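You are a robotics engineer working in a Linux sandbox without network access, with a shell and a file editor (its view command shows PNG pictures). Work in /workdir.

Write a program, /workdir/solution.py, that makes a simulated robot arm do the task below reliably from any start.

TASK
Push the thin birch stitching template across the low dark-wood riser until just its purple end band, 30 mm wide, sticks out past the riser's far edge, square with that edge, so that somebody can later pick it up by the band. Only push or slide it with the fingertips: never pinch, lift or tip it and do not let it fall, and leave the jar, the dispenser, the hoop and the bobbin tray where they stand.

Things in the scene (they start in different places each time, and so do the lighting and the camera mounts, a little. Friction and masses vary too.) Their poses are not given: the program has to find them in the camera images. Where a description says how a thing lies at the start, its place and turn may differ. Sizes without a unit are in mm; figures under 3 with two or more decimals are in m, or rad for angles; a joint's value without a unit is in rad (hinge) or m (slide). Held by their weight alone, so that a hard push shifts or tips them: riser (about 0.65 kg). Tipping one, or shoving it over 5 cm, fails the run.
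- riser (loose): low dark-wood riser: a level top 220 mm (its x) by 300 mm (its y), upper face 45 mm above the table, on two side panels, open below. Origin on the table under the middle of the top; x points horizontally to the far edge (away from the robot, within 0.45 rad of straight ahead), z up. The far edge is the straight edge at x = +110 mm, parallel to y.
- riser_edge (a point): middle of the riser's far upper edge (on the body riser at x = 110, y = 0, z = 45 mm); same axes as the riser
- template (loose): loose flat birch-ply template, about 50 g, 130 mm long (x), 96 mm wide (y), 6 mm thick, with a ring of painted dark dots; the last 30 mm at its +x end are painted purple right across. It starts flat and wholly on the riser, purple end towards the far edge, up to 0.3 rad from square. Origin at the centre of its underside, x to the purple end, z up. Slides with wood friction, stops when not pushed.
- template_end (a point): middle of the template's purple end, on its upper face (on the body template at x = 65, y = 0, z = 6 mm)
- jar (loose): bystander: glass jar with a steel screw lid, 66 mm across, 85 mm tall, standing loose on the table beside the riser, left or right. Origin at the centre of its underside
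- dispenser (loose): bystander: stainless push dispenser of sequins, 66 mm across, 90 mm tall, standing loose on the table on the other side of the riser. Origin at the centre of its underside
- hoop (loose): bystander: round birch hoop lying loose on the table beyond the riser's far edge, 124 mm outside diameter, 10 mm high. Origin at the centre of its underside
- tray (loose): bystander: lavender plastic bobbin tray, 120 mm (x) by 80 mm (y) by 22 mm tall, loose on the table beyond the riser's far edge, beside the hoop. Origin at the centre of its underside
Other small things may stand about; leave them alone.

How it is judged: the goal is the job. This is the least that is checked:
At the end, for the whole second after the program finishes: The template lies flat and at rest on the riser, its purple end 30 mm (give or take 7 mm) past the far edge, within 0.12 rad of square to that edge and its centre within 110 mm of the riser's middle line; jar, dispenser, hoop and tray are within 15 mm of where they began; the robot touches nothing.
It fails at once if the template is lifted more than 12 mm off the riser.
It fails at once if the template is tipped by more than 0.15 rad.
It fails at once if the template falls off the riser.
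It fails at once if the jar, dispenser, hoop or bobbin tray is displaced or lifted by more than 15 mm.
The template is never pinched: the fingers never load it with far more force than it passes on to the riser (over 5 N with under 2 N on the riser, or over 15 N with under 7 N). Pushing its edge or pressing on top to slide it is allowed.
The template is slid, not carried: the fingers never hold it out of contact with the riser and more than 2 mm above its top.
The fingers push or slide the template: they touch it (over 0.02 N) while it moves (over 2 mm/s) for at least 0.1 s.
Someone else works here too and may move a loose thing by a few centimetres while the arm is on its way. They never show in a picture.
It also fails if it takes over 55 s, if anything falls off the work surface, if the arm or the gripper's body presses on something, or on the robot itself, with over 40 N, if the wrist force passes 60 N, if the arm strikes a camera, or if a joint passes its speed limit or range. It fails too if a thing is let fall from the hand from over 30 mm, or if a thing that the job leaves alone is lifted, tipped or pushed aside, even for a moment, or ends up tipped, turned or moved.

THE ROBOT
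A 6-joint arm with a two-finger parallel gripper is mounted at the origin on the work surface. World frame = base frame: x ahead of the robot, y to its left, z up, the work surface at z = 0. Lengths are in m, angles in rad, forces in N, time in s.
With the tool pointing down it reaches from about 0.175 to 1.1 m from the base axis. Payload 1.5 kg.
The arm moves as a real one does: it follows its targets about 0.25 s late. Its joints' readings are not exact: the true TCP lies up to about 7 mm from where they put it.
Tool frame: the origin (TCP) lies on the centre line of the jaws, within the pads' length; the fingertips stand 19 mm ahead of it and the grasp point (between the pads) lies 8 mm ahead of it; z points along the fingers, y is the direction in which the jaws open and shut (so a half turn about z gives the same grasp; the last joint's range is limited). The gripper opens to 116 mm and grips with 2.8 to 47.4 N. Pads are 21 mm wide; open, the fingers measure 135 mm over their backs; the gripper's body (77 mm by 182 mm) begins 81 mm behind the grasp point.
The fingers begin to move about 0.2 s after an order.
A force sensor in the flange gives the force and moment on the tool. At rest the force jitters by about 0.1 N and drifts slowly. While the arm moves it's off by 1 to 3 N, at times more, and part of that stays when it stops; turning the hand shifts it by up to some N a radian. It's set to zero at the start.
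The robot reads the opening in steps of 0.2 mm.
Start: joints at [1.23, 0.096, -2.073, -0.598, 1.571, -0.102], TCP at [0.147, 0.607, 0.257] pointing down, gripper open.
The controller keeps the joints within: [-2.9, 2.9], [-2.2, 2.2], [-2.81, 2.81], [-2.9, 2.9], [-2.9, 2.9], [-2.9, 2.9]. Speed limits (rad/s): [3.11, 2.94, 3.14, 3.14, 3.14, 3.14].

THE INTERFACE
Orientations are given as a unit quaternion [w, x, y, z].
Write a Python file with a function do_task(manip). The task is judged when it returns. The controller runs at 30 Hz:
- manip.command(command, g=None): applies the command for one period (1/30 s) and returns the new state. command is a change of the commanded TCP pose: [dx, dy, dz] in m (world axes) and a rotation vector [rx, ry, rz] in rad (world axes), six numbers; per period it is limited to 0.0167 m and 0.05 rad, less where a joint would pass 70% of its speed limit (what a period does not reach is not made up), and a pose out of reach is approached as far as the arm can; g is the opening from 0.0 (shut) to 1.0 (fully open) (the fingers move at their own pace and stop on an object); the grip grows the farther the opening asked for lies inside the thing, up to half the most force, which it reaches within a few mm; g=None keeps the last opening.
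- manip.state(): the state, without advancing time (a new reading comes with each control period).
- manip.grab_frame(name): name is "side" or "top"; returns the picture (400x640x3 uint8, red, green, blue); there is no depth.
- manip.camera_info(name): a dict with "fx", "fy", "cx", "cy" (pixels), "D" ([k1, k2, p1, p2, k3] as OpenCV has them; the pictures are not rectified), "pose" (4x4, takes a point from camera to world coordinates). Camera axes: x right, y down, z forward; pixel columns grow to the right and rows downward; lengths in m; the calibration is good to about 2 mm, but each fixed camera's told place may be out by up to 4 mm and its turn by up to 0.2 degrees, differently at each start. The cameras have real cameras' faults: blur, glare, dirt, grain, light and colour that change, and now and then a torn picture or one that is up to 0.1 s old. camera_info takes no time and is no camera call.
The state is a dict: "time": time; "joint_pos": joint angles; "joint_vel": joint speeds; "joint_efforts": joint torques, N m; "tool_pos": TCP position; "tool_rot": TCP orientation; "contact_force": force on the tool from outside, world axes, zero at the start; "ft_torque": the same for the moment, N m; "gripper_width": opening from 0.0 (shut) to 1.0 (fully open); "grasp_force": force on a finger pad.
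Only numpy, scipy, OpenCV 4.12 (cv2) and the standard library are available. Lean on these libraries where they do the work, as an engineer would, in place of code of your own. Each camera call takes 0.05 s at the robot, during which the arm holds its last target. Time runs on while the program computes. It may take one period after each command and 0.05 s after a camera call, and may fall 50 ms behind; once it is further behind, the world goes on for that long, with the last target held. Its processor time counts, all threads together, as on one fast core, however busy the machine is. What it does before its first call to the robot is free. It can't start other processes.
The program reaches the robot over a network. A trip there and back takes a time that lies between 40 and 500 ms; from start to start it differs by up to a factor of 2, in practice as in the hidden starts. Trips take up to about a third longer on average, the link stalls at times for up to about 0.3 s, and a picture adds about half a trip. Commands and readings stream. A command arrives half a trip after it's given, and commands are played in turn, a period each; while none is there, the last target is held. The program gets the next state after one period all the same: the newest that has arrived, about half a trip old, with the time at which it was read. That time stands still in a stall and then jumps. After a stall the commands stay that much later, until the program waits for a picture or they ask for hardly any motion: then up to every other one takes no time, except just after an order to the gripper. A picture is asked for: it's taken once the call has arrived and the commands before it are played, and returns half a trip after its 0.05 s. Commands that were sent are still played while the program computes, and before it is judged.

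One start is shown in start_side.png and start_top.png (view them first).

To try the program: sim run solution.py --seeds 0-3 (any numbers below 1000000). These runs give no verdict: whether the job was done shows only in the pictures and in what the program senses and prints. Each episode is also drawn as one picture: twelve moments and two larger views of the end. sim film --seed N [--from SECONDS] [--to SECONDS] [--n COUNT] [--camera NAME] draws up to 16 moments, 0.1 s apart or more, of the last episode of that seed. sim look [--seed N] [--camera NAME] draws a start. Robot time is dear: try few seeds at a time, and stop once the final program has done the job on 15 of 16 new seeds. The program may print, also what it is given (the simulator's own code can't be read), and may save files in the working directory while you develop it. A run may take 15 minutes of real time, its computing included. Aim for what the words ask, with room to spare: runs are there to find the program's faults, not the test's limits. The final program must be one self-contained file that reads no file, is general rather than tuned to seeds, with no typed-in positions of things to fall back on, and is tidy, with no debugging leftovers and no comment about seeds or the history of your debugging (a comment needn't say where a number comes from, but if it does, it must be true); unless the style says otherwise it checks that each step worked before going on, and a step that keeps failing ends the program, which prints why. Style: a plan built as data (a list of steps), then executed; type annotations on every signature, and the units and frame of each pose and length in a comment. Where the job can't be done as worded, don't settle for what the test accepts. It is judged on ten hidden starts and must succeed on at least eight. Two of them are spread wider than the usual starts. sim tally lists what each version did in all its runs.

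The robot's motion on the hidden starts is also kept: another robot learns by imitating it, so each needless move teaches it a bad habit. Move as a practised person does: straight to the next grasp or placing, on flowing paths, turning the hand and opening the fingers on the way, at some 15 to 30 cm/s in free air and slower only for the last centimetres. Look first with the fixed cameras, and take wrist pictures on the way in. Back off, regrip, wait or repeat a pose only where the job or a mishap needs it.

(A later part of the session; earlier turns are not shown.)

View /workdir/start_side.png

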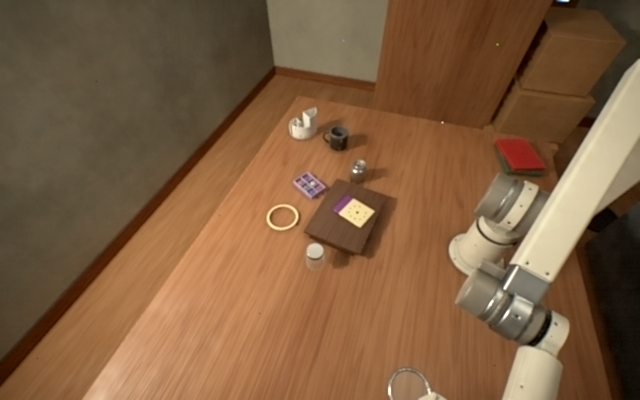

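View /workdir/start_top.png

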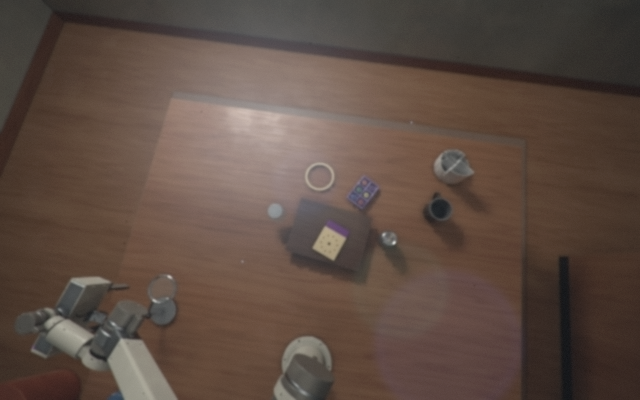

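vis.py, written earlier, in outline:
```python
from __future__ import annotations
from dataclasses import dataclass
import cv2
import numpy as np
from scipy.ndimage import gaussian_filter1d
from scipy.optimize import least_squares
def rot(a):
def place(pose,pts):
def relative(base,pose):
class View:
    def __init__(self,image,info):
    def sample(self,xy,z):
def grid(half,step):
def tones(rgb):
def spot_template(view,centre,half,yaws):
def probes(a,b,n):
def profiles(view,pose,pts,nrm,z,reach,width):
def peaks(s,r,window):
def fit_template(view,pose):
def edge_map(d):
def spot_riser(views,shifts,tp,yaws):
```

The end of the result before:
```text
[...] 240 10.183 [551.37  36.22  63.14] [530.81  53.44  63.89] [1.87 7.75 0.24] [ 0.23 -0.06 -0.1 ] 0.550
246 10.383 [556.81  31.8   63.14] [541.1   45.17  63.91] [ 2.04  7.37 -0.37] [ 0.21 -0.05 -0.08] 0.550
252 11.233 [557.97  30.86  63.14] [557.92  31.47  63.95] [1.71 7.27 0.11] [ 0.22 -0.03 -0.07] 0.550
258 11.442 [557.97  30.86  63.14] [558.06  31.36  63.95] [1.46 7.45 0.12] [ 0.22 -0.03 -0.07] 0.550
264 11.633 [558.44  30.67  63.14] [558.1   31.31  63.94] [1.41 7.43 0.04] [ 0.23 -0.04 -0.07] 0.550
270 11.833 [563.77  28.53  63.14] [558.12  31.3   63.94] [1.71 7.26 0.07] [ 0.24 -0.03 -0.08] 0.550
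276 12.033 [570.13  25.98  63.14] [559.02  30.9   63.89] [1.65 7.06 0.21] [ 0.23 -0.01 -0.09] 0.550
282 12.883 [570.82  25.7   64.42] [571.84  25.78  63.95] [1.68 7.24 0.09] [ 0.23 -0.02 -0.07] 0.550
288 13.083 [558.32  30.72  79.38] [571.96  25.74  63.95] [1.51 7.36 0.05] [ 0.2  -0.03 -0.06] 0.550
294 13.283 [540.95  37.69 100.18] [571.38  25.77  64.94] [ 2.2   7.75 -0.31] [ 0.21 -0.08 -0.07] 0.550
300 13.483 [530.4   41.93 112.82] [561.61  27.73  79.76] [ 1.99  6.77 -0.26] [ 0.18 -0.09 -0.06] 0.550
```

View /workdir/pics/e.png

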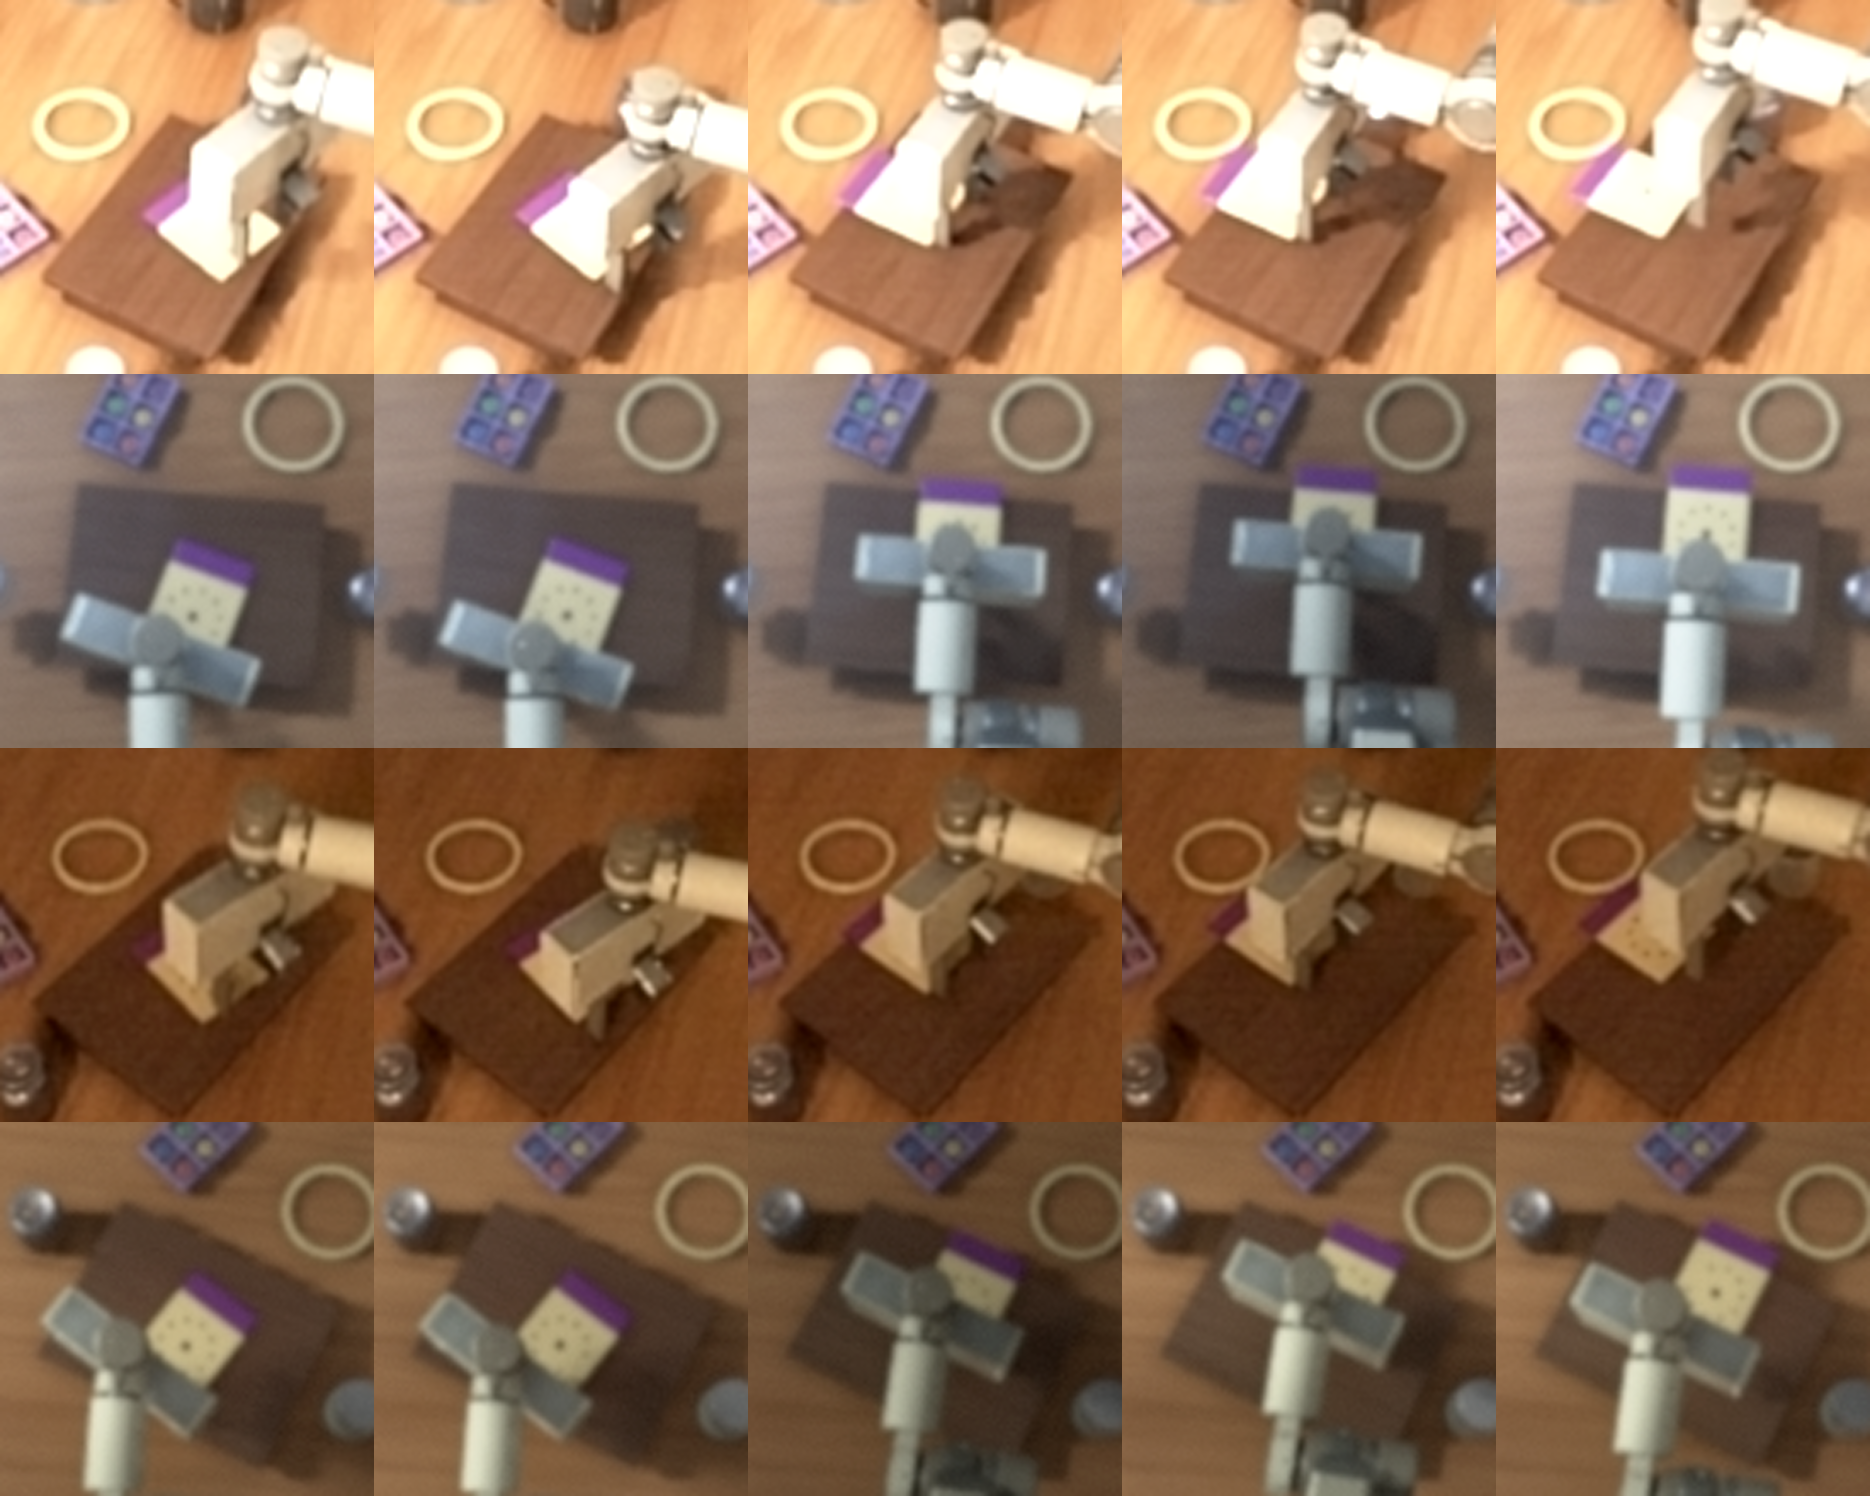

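```bash
cd /workdir; cat > chk.py <<'E'
import pickle,glob
from vis import *
np.set_printoptions(precision=3,suppress=True,linewidth=200)
for f in sorted(glob.glob('data/c*.pkl')):
    d=pickle.load(open(f,'rb'))
    for c in('side','top'):
        g=[cv2.GaussianBlur(i[...,1].astype('f4'),(0,0),1) for i in d[c]]
        for a,b in((0,1),(1,2)):
            s=np.array([cv2.phaseCorrelate(g[a][r:r+50].copy(),g[b][r:r+50].copy(),cv2.createHanningWindow((640,50),cv2.CV_32F))[0] for r in range(0,400,50)])
            if abs(s).max()>.6: print(f,c,a,b,s.T)
def ray(info,u,v):
    P=info['pose']; return P[:3,3],P[:3,:3]@[(u-info['cx'])/info['fx'],(v-info['cy'])/info['fy'],1]
def proj(info,P):
    p=(P-info['pose'][:3,3])@info['pose'][:3,:3]
    return np.c_[info['fx']*p[:,0]/p[:,2]+info['cx'],info['fy']*p[:,1]/p[:,2]+info['cy']]
import itertools
rows=[]
for f in sorted(glob.glob('data/e*.pkl')):
    d=pickle.load(open(f,'rb'))
    for c in('side','top'):
        u,v=map(int,proj(d['info'][c],np.r_[d['r'][:2],.07][None])[0]); row=[]
        for fr,s in d['pics'][2:]:
            im=cv2.resize(fr[c][v-60:v+50,u-55:u+55,::-1],None,fx=4,fy=4,interpolation=cv2.INTER_CUBIC)
            q=s['tool_rot']; yaw=2*np.arctan2(q[2],q[1]); p=s['tool_pos']
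            for (x,y,z),a in((((-.05,.028),(-.093,.093),(.07,.15)),yaw),(((-.012,.012),(-.045,.045),(-.019,.07)),yaw),(((-.2,.03),(-.032,.032),(.15,.26)),np.arctan2(p[1],p[0]))):
                B=np.array(list(itertools.product(x,y,z))); B[:,:2]=B[:,:2]@rot(a).T
                h=cv2.convexHull(((proj(d['info'][c],B+p)-[u-55,v-60]+.5)*4).astype('i4')); cv2.polylines(im,[h],True,(0,255,0))
            row.append(im)
        rows.append(np.hstack(row))
cv2.imwrite('pics/e.png',np.vstack(rows))
cv2.imwrite('pics/e2.png',np.hstack([d['pics'][-1][0][c][...,::-1] for c in('side','top')])*2)
E
python3 chk.py
```

View /workdir/pics/e.png

View /workdir/pics/e2.png

```text
data/c00_348588.pkl top 0 1 [[-0.618  0.093 -0.027  0.008  0.013  0.024  0.052 -0.004]
 [ 0.025  0.124 -0.013 -0.037  0.007 -0.054  0.008  0.021]]
data/c00_348588.pkl top 1 2 [[ 1.793 -0.039  0.003  0.026  0.021 -0.105  0.041 -0.016]
 [-0.011 -0.06  -0.057 -0.032 -0.066  0.047  0.004 -0.015]]
data/c01_339075.pkl top 0 1 [[ 0.005 -0.866  0.041  0.002  0.002 -0.008  0.029 -0.031]
 [ 0.067  0.01  -0.038 -0.029 -0.011  0.054  0.028 -0.035]]
data/c01_339075.pkl top 1 2 [[-0.12   2.581 -0.027 -0.025 -0.032 -0.019  0.01  -0.011]
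 [-0.086 -0.218 -0.019  0.007 -0.05  -0.006 -0.032  0.026]]
data/c03_354996.pkl top 1 2 [[-0.02   1.714  0.002 -0.003  0.003 -0.017  0.012  0.03 ]
 [ 0.035 -0.135  0.048 -0.006  0.009  0.012 -0.009 -0.013]]
data/c06_377564.pkl top 1 2 [[ 0.856 -0.903  0.007 -0.021 -0.046  0.033  0.039  0.014]
 [-0.113  0.168  0.022 -0.01  -0.029 -0.023  0.01   0.024]]
data/c07_338673.pkl top 0 1 [[-0.046  0.605  0.065 -0.019  0.01   0.222 -0.104  0.177]
 [ 0.028  0.012  0.044  0.006 -0.071  0.231 -0.068 -0.01 ]]
data/c09_375652.pkl top 1 2 [[-0.008  0.651 -0.049  0.011  0.027  0.008  0.004  0.001]
 [ 0.022 -0.053 -0.005 -0.031  0.014  0.007  0.018  0.003]]
data/c10_369397.pkl top 0 1 [[ 0.745  1.151  0.011  0.029  0.023 -0.033  0.006  0.037]
 [-0.441 -0.215  0.025  0.01  -0.015  0.041 -0.014 -0.006]]
data/c10_369397.pkl top 1 2 [[ 2.699 -0.987  0.015 -0.029 -0.004  0.001 -0.015 -0.024]
 [-0.295 -0.191 -0.017 -0.025  0.005 -0.024 -0.003  0.022]]
data/c11_348025.pkl top 0 1 [[-0.165  0.621  0.026 -0.001  0.002  0.184  0.002 -0.024]
 [ 0.056  0.188  0.021 -0.027  0.022 -0.122 -0.016 -0.011]]
data/c12_370373.pkl top 0 1 [[ 0.07   0.68  -0.001  0.002 -0.02   0.007 -0.035  0.013]
 [-0.045  0.195  0.051 -0.034  0.07   0.032  0.036  0.023]]
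data/c15_374011.pkl top 0 1 [[ 0.781 -2.827 -0.025  0.079  0.004 -0.032  0.015 -0.034]
 [-0.304 -0.017 -0.022  0.011  0.022 -0.049  0.044  0.011]]
data/c15_374011.pkl top 1 2 [[ 1.797  0.641  0.026 -0.041 -0.025 -0.01   0.002 -0.02 ]
 [ 0.138 -0.511  0.037 -0.019 -0.01   0.063  0.029  0.006]]
```

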